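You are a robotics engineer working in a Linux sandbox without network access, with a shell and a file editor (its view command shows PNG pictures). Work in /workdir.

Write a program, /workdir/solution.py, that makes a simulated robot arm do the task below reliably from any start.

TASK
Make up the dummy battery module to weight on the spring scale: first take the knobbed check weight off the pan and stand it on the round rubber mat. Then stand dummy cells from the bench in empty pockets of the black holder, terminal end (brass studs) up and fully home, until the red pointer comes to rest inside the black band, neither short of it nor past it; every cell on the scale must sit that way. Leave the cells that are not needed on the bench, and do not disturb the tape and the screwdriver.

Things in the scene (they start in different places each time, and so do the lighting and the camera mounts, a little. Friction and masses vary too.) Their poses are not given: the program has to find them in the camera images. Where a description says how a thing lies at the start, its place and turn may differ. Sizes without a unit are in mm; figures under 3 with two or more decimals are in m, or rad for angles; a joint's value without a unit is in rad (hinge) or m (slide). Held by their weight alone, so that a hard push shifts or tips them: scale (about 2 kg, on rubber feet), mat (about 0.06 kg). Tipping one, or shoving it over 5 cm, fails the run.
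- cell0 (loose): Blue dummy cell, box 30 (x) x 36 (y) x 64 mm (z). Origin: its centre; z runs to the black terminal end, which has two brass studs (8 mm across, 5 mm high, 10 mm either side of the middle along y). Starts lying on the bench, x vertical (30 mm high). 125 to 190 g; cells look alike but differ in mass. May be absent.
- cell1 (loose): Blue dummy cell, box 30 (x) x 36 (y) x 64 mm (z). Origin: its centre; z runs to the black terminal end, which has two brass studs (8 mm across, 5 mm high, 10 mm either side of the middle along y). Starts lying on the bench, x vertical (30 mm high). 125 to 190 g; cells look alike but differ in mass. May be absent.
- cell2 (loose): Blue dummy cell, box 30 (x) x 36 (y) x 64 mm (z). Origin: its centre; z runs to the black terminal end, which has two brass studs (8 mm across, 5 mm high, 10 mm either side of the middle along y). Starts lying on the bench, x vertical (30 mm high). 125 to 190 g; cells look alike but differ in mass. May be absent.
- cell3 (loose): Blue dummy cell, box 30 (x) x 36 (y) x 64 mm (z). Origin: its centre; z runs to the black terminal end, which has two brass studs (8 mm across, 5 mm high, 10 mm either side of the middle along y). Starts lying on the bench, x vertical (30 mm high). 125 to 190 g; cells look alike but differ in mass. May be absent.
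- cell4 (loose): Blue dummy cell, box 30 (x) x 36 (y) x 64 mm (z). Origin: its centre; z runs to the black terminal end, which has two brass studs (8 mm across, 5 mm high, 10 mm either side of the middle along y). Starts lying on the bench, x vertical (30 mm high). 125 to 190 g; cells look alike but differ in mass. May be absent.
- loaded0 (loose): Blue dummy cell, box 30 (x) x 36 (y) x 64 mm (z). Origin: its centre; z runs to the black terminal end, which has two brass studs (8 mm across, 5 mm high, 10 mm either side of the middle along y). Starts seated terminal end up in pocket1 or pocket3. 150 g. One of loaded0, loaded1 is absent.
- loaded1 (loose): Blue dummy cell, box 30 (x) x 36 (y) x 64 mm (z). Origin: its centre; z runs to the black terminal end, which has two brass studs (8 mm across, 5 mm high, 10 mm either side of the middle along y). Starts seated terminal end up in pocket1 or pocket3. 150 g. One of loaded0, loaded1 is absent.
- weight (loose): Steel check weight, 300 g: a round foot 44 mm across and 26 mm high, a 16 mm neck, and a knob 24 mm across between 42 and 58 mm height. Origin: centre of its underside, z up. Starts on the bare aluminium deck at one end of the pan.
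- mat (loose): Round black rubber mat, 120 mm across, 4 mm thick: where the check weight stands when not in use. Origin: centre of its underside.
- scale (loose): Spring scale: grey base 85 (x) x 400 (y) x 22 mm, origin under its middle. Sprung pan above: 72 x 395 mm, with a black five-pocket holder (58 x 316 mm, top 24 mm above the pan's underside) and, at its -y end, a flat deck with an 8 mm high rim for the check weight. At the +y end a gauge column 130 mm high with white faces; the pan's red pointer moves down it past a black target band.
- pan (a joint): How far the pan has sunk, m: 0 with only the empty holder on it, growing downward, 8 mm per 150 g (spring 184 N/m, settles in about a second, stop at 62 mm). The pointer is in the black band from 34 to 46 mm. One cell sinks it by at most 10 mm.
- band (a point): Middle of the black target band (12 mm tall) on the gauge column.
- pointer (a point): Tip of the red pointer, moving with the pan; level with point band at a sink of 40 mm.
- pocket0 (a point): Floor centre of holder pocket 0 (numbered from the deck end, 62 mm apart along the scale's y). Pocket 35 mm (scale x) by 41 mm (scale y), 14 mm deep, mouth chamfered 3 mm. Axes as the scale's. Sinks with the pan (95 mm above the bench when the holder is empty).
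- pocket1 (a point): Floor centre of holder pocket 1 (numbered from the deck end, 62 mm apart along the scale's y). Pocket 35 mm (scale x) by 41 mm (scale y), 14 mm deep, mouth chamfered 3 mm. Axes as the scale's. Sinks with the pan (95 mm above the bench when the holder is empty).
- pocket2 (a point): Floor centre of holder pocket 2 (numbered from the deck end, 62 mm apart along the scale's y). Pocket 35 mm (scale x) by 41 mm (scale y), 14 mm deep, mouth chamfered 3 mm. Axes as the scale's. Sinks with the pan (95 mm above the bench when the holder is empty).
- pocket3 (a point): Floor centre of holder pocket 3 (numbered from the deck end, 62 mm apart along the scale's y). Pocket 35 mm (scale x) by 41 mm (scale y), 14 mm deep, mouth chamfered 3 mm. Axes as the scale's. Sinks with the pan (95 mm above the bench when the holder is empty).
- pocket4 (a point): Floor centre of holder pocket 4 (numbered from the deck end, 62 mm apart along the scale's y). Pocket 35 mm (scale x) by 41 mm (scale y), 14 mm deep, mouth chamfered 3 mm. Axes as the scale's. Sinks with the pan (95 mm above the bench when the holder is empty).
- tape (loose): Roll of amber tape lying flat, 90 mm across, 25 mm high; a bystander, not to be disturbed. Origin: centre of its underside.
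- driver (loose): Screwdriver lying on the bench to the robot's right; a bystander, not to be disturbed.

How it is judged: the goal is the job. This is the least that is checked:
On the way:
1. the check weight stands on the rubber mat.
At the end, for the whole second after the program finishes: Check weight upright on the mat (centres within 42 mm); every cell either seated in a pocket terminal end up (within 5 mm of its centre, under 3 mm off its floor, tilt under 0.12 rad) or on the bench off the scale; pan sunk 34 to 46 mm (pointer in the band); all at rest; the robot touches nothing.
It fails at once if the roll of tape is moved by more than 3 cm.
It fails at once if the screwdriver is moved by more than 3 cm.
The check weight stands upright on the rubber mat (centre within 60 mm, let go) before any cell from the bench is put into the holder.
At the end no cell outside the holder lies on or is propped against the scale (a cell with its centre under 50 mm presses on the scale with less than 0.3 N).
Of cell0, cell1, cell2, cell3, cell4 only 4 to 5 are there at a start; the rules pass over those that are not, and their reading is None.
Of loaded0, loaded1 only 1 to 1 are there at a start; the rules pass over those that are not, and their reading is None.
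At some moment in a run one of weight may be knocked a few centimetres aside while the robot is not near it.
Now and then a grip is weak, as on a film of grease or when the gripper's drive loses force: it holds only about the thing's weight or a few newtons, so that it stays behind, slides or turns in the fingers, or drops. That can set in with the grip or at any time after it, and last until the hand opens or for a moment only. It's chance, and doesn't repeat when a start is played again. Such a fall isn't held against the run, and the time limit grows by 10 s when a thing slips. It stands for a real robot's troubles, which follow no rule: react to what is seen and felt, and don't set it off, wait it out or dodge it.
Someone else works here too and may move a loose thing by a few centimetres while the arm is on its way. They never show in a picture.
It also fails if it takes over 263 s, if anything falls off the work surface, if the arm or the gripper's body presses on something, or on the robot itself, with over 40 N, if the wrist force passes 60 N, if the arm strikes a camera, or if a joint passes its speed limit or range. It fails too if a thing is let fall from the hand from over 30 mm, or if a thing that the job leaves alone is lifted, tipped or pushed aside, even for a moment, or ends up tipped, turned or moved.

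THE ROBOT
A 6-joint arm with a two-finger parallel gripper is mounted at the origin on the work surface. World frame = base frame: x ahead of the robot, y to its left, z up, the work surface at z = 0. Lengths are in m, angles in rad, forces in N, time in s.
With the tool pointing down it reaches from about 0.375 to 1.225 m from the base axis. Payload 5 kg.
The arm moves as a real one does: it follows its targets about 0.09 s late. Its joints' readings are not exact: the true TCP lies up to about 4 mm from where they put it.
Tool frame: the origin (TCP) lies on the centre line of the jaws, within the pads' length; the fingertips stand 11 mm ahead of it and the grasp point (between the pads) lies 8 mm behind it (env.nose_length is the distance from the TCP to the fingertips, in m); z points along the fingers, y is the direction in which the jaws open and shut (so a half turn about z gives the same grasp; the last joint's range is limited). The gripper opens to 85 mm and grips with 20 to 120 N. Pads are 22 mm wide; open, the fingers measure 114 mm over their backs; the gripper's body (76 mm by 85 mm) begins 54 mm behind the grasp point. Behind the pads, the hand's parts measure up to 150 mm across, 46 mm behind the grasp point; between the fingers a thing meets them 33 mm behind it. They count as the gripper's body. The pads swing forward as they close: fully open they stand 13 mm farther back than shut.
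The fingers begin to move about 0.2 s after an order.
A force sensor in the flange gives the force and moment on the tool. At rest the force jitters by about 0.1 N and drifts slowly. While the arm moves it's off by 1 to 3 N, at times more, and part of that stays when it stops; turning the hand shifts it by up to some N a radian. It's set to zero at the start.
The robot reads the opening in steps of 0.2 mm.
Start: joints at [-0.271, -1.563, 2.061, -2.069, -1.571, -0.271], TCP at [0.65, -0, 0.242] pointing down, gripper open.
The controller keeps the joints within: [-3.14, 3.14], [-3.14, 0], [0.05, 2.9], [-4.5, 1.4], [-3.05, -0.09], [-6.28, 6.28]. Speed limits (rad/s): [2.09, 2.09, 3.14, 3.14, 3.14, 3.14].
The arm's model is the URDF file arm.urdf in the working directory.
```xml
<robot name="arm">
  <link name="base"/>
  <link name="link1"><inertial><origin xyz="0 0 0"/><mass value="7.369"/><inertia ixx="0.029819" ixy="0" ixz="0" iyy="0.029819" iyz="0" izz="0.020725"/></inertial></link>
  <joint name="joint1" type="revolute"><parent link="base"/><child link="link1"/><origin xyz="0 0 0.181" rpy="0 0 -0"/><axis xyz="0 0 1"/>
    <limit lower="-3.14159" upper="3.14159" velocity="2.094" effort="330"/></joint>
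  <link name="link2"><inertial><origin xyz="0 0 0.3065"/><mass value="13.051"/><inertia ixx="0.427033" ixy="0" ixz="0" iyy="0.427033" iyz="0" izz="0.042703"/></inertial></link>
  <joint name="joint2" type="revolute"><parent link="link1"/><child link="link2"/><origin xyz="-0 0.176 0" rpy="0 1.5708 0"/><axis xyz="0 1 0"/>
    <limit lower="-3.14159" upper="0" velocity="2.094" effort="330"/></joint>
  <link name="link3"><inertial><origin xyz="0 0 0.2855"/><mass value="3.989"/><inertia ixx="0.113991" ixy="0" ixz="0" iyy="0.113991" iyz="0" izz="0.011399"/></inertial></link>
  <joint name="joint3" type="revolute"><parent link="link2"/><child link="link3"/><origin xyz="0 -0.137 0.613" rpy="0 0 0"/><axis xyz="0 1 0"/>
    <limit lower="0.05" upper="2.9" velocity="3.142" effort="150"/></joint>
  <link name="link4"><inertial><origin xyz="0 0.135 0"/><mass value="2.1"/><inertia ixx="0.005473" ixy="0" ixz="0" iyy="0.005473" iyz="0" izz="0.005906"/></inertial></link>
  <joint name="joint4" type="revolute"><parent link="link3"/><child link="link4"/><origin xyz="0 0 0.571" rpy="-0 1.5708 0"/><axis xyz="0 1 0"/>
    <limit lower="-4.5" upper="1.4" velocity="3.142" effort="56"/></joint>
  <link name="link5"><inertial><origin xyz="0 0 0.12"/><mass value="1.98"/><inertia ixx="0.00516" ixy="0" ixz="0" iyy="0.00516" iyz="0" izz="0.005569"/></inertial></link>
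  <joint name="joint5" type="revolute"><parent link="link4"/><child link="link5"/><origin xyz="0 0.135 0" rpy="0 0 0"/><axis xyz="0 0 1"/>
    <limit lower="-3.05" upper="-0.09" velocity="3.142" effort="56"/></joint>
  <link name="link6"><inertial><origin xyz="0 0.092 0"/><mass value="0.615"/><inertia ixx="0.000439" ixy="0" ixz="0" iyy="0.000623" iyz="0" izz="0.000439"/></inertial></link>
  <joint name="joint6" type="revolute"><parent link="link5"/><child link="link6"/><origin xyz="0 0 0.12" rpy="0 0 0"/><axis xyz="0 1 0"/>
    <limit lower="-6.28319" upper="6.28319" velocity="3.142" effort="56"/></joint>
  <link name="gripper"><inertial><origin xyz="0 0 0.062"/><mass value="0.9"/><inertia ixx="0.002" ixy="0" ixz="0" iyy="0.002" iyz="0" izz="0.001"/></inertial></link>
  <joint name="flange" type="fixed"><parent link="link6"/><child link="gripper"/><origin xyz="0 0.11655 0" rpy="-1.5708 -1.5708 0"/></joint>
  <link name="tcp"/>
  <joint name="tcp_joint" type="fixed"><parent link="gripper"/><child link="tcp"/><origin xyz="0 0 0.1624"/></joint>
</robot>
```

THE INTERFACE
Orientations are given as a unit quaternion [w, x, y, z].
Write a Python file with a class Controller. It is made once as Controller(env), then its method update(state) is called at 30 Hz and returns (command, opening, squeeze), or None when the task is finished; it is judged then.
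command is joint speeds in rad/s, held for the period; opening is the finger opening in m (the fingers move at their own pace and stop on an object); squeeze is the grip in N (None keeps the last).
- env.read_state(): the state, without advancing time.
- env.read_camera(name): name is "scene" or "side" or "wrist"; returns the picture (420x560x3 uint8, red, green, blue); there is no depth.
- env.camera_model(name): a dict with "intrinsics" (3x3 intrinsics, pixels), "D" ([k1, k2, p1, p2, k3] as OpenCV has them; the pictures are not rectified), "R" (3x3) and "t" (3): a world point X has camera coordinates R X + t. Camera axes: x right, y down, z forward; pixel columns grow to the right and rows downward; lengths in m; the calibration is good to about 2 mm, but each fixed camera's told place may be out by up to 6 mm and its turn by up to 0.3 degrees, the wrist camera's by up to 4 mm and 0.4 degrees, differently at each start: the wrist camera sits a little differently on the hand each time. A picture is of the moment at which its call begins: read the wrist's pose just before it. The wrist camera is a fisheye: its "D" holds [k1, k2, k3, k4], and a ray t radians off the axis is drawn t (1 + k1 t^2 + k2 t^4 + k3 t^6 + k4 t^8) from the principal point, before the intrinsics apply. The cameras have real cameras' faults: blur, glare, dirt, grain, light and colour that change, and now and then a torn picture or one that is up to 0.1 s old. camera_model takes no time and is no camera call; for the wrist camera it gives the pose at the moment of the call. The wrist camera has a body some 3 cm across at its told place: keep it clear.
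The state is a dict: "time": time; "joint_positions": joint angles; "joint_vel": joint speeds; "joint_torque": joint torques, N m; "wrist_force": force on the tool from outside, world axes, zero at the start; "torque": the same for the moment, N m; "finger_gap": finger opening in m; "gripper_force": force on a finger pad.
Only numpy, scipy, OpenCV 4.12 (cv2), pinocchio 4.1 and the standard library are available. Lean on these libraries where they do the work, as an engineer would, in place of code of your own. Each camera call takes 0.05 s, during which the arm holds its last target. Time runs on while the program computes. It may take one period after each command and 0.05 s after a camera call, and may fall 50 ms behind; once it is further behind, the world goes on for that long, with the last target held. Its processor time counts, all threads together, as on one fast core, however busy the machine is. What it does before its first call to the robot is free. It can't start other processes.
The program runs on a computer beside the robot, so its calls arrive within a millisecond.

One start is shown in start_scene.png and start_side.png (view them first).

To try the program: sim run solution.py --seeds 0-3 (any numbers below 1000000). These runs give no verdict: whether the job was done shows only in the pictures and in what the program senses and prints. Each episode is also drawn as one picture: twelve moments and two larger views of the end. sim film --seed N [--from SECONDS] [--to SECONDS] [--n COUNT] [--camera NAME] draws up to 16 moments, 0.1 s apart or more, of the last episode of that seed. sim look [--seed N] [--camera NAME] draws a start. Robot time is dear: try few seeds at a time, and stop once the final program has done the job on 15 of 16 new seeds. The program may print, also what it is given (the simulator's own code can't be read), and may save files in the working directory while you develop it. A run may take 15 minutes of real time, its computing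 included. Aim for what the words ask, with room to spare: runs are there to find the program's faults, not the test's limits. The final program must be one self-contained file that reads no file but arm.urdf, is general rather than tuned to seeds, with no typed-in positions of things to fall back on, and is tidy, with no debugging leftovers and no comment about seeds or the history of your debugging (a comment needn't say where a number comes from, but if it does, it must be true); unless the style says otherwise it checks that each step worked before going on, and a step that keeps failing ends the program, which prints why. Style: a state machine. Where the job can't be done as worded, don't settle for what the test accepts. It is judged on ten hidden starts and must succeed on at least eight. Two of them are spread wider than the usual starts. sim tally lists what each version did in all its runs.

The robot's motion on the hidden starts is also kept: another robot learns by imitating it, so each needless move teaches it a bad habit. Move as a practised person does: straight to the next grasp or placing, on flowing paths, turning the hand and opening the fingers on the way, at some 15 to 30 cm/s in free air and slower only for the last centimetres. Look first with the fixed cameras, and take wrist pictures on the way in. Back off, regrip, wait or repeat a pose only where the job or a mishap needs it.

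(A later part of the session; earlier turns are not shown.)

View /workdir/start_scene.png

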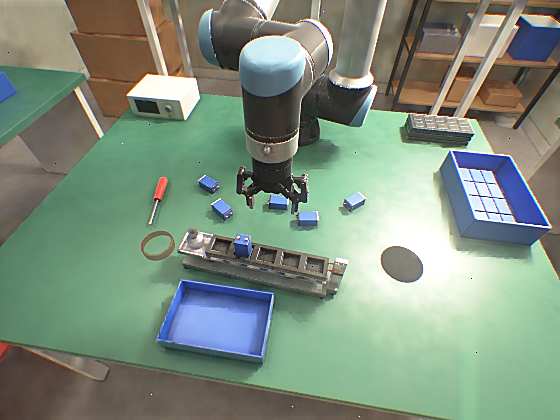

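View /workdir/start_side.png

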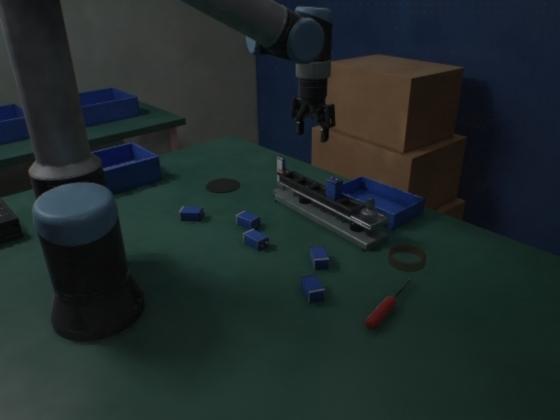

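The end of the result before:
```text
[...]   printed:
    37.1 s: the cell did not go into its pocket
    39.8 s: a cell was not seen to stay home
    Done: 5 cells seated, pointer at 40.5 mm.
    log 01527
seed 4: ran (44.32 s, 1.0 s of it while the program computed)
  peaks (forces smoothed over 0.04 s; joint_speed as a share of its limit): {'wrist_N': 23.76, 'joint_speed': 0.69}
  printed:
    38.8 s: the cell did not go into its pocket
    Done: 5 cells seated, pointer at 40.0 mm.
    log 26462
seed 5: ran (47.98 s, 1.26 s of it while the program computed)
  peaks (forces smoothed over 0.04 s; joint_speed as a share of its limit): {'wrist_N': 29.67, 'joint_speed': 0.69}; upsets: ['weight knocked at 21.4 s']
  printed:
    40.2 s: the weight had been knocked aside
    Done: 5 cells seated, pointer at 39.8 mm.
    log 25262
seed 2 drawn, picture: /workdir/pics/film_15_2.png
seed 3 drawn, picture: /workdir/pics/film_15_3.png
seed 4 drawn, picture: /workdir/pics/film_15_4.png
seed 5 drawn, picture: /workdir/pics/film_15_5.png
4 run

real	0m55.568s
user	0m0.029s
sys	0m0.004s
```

```bash
cd /workdir; cat > ends.py <<'E'
import sys,cv2,numpy as np
I=[]
for f in sys.argv[1:]:
    im=cv2.imread(f); a=im[675:]; cv2.putText(a,f[-12:],(250,25),0,.7,(0,255,255),2); I.append(cv2.resize(a,None,fx=.8,fy=.8,interpolation=cv2.INTER_AREA))
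I+=[I[0]*0]*(len(I)%2); cv2.imwrite('e.png',np.vstack([np.hstack(I[i:i+2]) for i in range(0,len(I),2)]))
E
python3 ends.py pics/film_15_*; grep -v "fit_scale/scale_has\|find_scale" data/run_01527.txt | cut -c1-150 | tail -62; grep -v "fit_scale/scale_has" data/run_26462.txt | cut -c1-150 | tail -45; grep -h -m2 "fit_scale/sight" data/run_*.txt; grep -h "scale_has" data/run_23083.txt
```

View /workdir/e.png

```text
 30.02    fit#77 fit_scale/sight_scale [28] q=0.41 [648.9  26.1   0. ] d [-0.7 -2.1  0.4] 0.3deg sink 50.7
 30.33 > weigh seated [1, 0, 2] cells  
 30.57    fit#78 fit_scale/sight_scale [29] q=0.60 [649.   26.5  -0.3] d [-0.6 -1.7  0.1] 0.5deg sink 31.1
 30.57    fit#79 fit_cell/weigh [29] q=0.68 [648.4  89.1  95.2] d [ 0.8  0.1 -0.2] 0.7deg 
 30.57    home 3 [ 0.8  0.1 -0.2] tilt 0.6
 30.57 > choose seated [1, 0, 2, 3] cells [((398, -320, 15), 0), ((528, -79, 15), 0)] 
 30.65 > reach seated [1, 0, 2, 3] cells  grasp 1.39 lean 31 open 48
 32.28    fit#80 fit_cell/follow [30] q=0.90 [528.6 -80.1  14.9] d [ 0.3 -1.1 -0.5] 0.9deg 
 33.03 > grip seated [1, 0, 2, 3] cells  
 33.40 > carry seated [1, 0, 2, 3] cells  
 34.50    fit#81 fit_cell/measure_held [31] q=0.85 [545.    7.5  83.3] d [ 0.5 -0.1 -1. ] 0.1deg 
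 34.50    fit#82 fit_cell/measure_held [31] q=0.85 [544.9   7.6  84.2] d [ 0.3 -0.  -0.1] 2.1deg 
 34.88 > seat seated [1, 0, 2, 3] cells  
 35.83    fit#85 fit_cell/measure_held [33] q=0.61 [646.5 152.1 121.2] d [-0.   0.1  0.2] 0.1deg 
 35.83    fit#86 fit_cell/measure_held [33] q=0.65 [649.1 151.9 124.2] d [ 2.6 -0.1  3.2] 2.4deg 
 35.83    fit#93 fit_scale/sight_scale [33] q=0.56 [648.4  26.5   0.7] d [-1.3 -1.8  1.1] 0.4deg sink 31.4
 35.92    fit#94 fit_cell/measure_held [34] q=0.61 [646.4 152.2 121.3] d [-0.1  0.1  0.1] 0.0deg 
 35.92    fit#95 fit_cell/measure_held [34] q=0.66 [649.1 152.  124.2] d [ 2.5 -0.2  3. ] 2.4deg 
 35.92    fit#102 fit_scale/sight_scale [34] q=0.56 [648.3  26.4   0.8] d [-1.4 -1.8  1.2] 0.4deg sink 31.5
 37.07    fit#103 fit_scale/sight_scale [35] q=0.50 [650.   27.   -1.1] d [ 0.4 -1.2 -0.7] 0.2deg sink 47.3
 37.07    fit#104 fit_scale/sight_scale [35] q=0.59 [648.7  26.6  -0.1] d [-0.9 -1.7  0.3] 0.4deg sink 53.2
 37.07    fit#105 fit_scale/sight_scale [35] q=0.60 [648.5  26.6   0. ] d [-1.1 -1.7  0.4] 0.4deg sink 53.5
 37.07 ## 37.1 s: the cell did not go into its pocket
 37.07 > seat seated [1, 0, 2, 3] cells  
 38.02    fit#106 fit_cell/measure_held [36] q=0.68 [645.  150.7 126.9] d [-0.1 -0.  -0.1] 0.1deg 
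 38.02    fit#107 fit_cell/measure_held [36] q=0.72 [644.4 150.8 127. ] d [-0.7  0.1  0.1] 0.3deg 
 38.02    fit#108 fit_scale/sight_scale [36] q=0.55 [648.3  26.3   0.9] d [-1.3 -1.9  1.3] 0.3deg sink 31.6
 38.10    fit#109 fit_cell/measure_held [37] q=0.72 [644.4 150.8 127. ] d [-0. -0.  0.] 0.0deg 
 38.10    fit#110 fit_cell/measure_held [37] q=0.72 [644.4 150.7 127. ] d [-0.  -0.1  0.1] 0.3deg 
 38.10    fit#111 fit_scale/sight_scale [37] q=0.56 [648.2  26.3   1. ] d [-1.4 -1.9  1.4] 0.4deg sink 31.8
 39.25    fit#112 fit_scale/sight_scale [38] q=0.60 [649.   26.8  -0.2] d [-0.6 -1.4  0.2] 0.5deg sink 39.6
 39.25    fit#113 fit_scale/sight_scale [38] q=0.60 [648.8  26.7  -0.1] d [-0.8 -1.5  0.3] 0.5deg sink 39.7
 39.25    fit#114 fit_scale/sight_scale [38] q=0.41 [650.1  27.   -1.1] d [ 0.5 -1.2 -0.7] 0.2deg sink 58.1
 39.57 > weigh seated [1, 0, 2, 3] cells  
 39.80    fit#115 fit_scale/sight_scale [39] q=0.60 [648.8  26.7  -0.2] d [-0.8 -1.5  0.2] 0.5deg sink 39.7
 39.80    fit#116 fit_cell/weigh [39] q=0.76 [646.6 150.5  90.4] d [ 0.9 -0.5  3.8] 1.9deg 
 39.80    home 4 [ 0.8 -0.5  3.8] tilt 1.9
 39.80 ## 39.8 s: a cell was not seen to stay home
 39.80 > survey seated [1, 0, 2, 3, 4] cells  
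 40.72    fit#126 fit_cell/find_seated [40, 41, 42] q=0.71 [652.  -95.6  86. ] d [-1.7  0.1 -1.2] 2.8deg 
 40.72    home 0 [-1.7  0.1 -1.2] tilt 2.7
 40.72    fit#127 fit_cell/find_seated [40, 41, 42] q=0.77 [651.8 -33.4  88.7] d [0.2 0.4 1.5] 1.3deg 
 40.72    home 1 [0.2 0.4 1.5] tilt 1.0
 40.72    fit#128 fit_cell/find_seated [40, 41, 42] q=0.81 [648.8  27.3  88.5] d [-0.8 -0.9  1.3] 1.1deg 
 40.72    home 2 [-0.9 -0.9  1.3] tilt 0.8
 40.72    fit#129 fit_cell/find_seated [40, 41, 42] q=0.79 [647.2  88.6  88.1] d [-0.4 -1.6  0.9] 0.4deg 
 40.72    home 3 [-0.4 -1.6  0.9] tilt 0.2
 40.72    fit#130 fit_cell/find_seated [40, 41, 42] q=0.77 [645.5 150.6  87.4] d [-0.1 -1.5  0.2] 0.5deg 
 40.72    home 4 [-0.1 -1.5  0.2] tilt 0.5
 40.72    fit#131 fit_cell/find_cells [40, 41, 42] q=0.81 [ 397.6 -320.1   15.3] d [-0.1 -0.1  0.1] 0.0deg 
 44.98    fit#192 fit_scale/sight_scale [43] q=0.68 [648.4  26.4   0.7] d [-1.2 -1.8  1.1] 0.5deg sink 39.8
 44.98    pointer 40.75 fit 39.81
 45.06    fit#193 fit_scale/sight_scale [44] q=0.67 [648.2  26.5   0.8] d [-1.4 -1.7  1.3] 0.5deg sink 39.9
 45.06    pointer 40.75 fit 39.87
 45.14    fit#194 fit_scale/sight_scale [45] q=0.67 [648.3  26.4   0.7] d [-1.3 -1.9  1.1] 0.5deg sink 39.8
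 45.14    pointer 41.0 fit 39.83
 45.14 > choose seated [0, 1, 2, 3, 4] cells [((398, -320, 15), 0)] 
 45.14 > inspect seated [0, 1, 2, 3, 4] cells  
 45.26    fit#195 fit_scale/inspect [46, 47, 48] q=0.72 [650.1  27.   -0.6] d [ 0.5 -1.3 -0.2] 0.1deg sink 39.4
 45.26    fit#196 fit_mat/inspect [46, 47, 48] q=0.76 [543.  373.4   0. ] d [-3.1 -6.4  0. ] 0.0deg 
 45.26    fit#197 locate_weight/search_weight [46, 47, 48] q=0.73 [514.5 374.    2.4] d [-1.   0.6 -1.6] 0.0deg 
 45.26 ## Done: 5 cells seated, pointer at 40.5 mm.
 31.12    home 2 [ 0.8  0.1 -0.9] tilt 1.3
 31.12 > choose seated [3, 0, 1, 2] cells [((398, -264, 16), 0)] 
 31.21 > reach seated [3, 0, 1, 2] cells  grasp 0.62 lean 45 open 58
 33.27    fit#77 fit_cell/follow [30] q=0.80 [ 395.1 -264.9   13.9] d [-2.7 -0.9 -1.9] 2.0deg 
 34.02 > grip seated [3, 0, 1, 2] cells  
 34.46 > carry seated [3, 0, 1, 2] cells  
 36.23    fit#78 fit_cell/measure_held [31] q=0.86 [555.1   2.7  99.5] d [ 1.9 -1.1 -1.3] 0.2deg 
 36.23    fit#79 fit_cell/measure_held [31] q=0.89 [555.    2.7  99.7] d [ 1.8 -1.2 -1.1] 1.4deg 
 36.64 > seat seated [3, 0, 1, 2] cells  
 37.59    fit#82 fit_cell/measure_held [33] q=0.79 [670.8 142.2 120.3] d [ 0.2  0.  -0.3] 0.2deg 
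 37.59    fit#83 fit_cell/measure_held [33] q=0.83 [671.5 142.2 119.8] d [ 0.9  0.  -0.8] 1.4deg 
 37.59    fit#84 fit_scale/sight_scale [33] q=0.62 [654.5  18.4   1.9] d [-0.8 -1.   1.6] 0.4deg sink 33.1
 37.67    fit#85 fit_cell/measure_held [34] q=0.78 [670.8 142.2 120.4] d [0.  0.  0.1] 0.2deg 
 37.67    fit#86 fit_cell/measure_held [34] q=0.82 [671.5 142.1 119.9] d [ 0.8 -0.1 -0.4] 1.6deg 
 37.67    fit#87 fit_scale/sight_scale [34] q=0.62 [654.5  18.5   1.9] d [-0.8 -1.   1.6] 0.3deg sink 33.1
 38.83    fit#88 fit_scale/sight_scale [35] q=0.44 [654.5  17.3   0.9] d [-0.8 -2.1  0.6] 0.1deg sink 42.4
 38.83    fit#89 fit_scale/sight_scale [35] q=0.63 [654.3  18.4   1.2] d [-1.  -1.1  0.9] 0.3deg sink 53.2
 38.83    fit#90 fit_scale/sight_scale [35] q=0.64 [654.3  18.4   1.4] d [-1.  -1.1  1.1] 0.3deg sink 53.3
 38.83 ## 38.8 s: the cell did not go into its pocket
 38.83 > seat seated [3, 0, 1, 2] cells  
 39.77    fit#91 fit_cell/measure_held [36] q=0.84 [668.3 142.1 126.4] d [ 0.  0. -0.] 0.2deg 
 39.77    fit#92 fit_cell/measure_held [36] q=0.87 [668.9 142.  126. ] d [ 0.6  0.  -0.5] 1.4deg 
 39.77    fit#93 fit_scale/sight_scale [36] q=0.62 [654.6  18.5   1.8] d [-0.7 -0.9  1.5] 0.4deg sink 33.2
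 39.86    fit#94 fit_cell/measure_held [37] q=0.87 [668.9 142.  125.8] d [ 0.1 -0.  -0.1] 0.1deg 
 39.86    fit#95 fit_cell/measure_held [37] q=0.87 [668.9 142.  125.8] d [ 0.1 -0.  -0.1] 0.3deg 
 39.86    fit#96 fit_scale/sight_scale [37] q=0.64 [654.5  18.5   1.9] d [-0.8 -0.9  1.6] 0.3deg sink 33.1
 41.01    fit#97 fit_scale/sight_scale [38] q=0.62 [654.6  18.7   1.1] d [-0.7 -0.7  0.8] 0.2deg sink 43.1
 41.01    fit#98 fit_scale/sight_scale [38] q=0.62 [654.4  18.6   1.3] d [-0.9 -0.9  1. ] 0.3deg sink 43.3
 41.01    fit#99 fit_scale/sight_scale [38] q=0.37 [655.3  17.5   0.3] d [-0.  -1.9 -0.1] 0.0deg sink 56.5
 41.33 > weigh seated [3, 0, 1, 2] cells  
 41.56    fit#100 fit_scale/sight_scale [39] q=0.61 [654.1  18.6   1.5] d [-1.2 -0.9  1.2] 0.4deg sink 39.4
 41.56    fit#101 fit_cell/weigh [39] q=0.76 [669.  141.9  87.1] d [ 1.2 -0.4 -1.3] 1.1deg 
 41.56    home 4 [ 1.2 -0.2 -1.3] tilt 0.9
 42.27    fit#102 fit_scale/sight_scale [40] q=0.72 [654.4  18.1   1.9] d [-0.9 -1.3  1.6] 0.4deg sink 40.0
 42.27    pointer 39.75 fit 39.98
 42.36    fit#103 fit_scale/sight_scale [41] q=0.73 [654.5  18.4   1.9] d [-0.8 -1.1  1.5] 0.3deg sink 40.0
 42.36    pointer 40.0 fit 40.03
 42.44    fit#104 fit_scale/sight_scale [42] q=0.73 [654.4  18.5   2. ] d [-0.9 -0.9  1.6] 0.3deg sink 40.0
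 42.44    pointer 40.0 fit 40.02
 42.44 > choose seated [3, 0, 1, 2, 4] cells [] 
 42.44 > inspect seated [3, 0, 1, 2, 4] cells  
 42.56    fit#105 fit_scale/inspect [43, 44, 45] q=0.69 [655.6  18.6   0.6] d [ 0.3 -0.9  0.2] 0.1deg sink 39.4
 42.56    fit#106 fit_mat/inspect [43, 44, 45] q=0.68 [493.5 423.1   0. ] d [-0.5 -2.6  0. ] 0.0deg 
 42.56    fit#107 locate_weight/search_weight [43, 44, 45] q=0.76 [493.8 423.5   4.1] d [0.3 0.3 0.1] 0.0deg 
 42.56 ## Done: 5 cells seated, pointer at 40.0 mm.
 14.08    fit#39 fit_scale/sight_scale [12] q=0.59 [649.1  25.8  -2.3] d [-0.5 -2.4 -1.9] 0.4deg sink 5.9
 14.17    fit#42 fit_scale/sight_scale [13] q=0.59 [649.1  25.8  -2.3] d [-0.5 -2.4 -1.9] 0.4deg sink 6.0
 16.04    fit#36 fit_scale/sight_scale [12] q=0.70 [644.8 -45.5  -1.4] d [-2.  -0.9 -3.3] 0.2deg sink 6.3
 16.12    fit#39 fit_scale/sight_scale [13] q=0.70 [644.8 -45.6  -1.3] d [-2.  -1.  -3.3] 0.2deg sink 6.3
 14.68    fit#39 fit_scale/sight_scale [12] q=0.64 [621.3  58.9  -1.8] d [-1.2 -0.9 -2.1] 0.2deg sink 6.5
 14.76    fit#42 fit_scale/sight_scale [13] q=0.66 [622.   58.4  -2.7] d [-0.5 -1.4 -2.9] 0.2deg sink 6.3
 14.57    fit#36 fit_scale/sight_scale [12] q=0.64 [654.1  17.1  -2. ] d [-1.2 -2.3 -2.4] 0.4deg sink 6.1
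 14.66    fit#39 fit_scale/sight_scale [13] q=0.64 [654.1  17.1  -2.2] d [-1.2 -2.4 -2.5] 0.4deg sink 6.0
 15.09    fit#32 fit_scale/scale_has_moved [11] q=0.88 [646.9 -44.3   1.5] d [ 0.1  0.3 -0.4] 0.2deg sink 7.5
 15.09    fit#33 fit_scale/scale_has_moved [11] q=0.88 [646.9 -44.3   1.5] d [ 0.1  0.3 -0.4] 0.2deg sink 7.5
 22.51    fit#48 fit_scale/scale_has_moved [18] q=0.90 [647.3 -44.3   1.4] d [ 0.5  0.3 -0.5] 0.2deg sink 15.7
 22.51    fit#49 fit_scale/scale_has_moved [18] q=0.89 [647.4 -44.2   1.5] d [ 0.6  0.4 -0.4] 0.2deg sink 15.7
 30.19    fit#64 fit_scale/scale_has_moved [25] q=0.89 [647.3 -44.4   1.5] d [ 0.4  0.2 -0.5] 0.2deg sink 23.7
 30.19    fit#65 fit_scale/scale_has_moved [25] q=0.89 [647.3 -44.4   1.5] d [ 0.5  0.2 -0.4] 0.3deg sink 23.6
 38.86    fit#83 fit_scale/scale_has_moved [35] q=0.89 [647.1 -44.3   1.6] d [ 0.2  0.3 -0.3] 0.2deg sink 33.8
 38.86    fit#84 fit_scale/scale_has_moved [35] q=0.89 [647.1 -44.2   1.6] d [ 0.3  0.4 -0.3] 0.2deg sink 33.8
```

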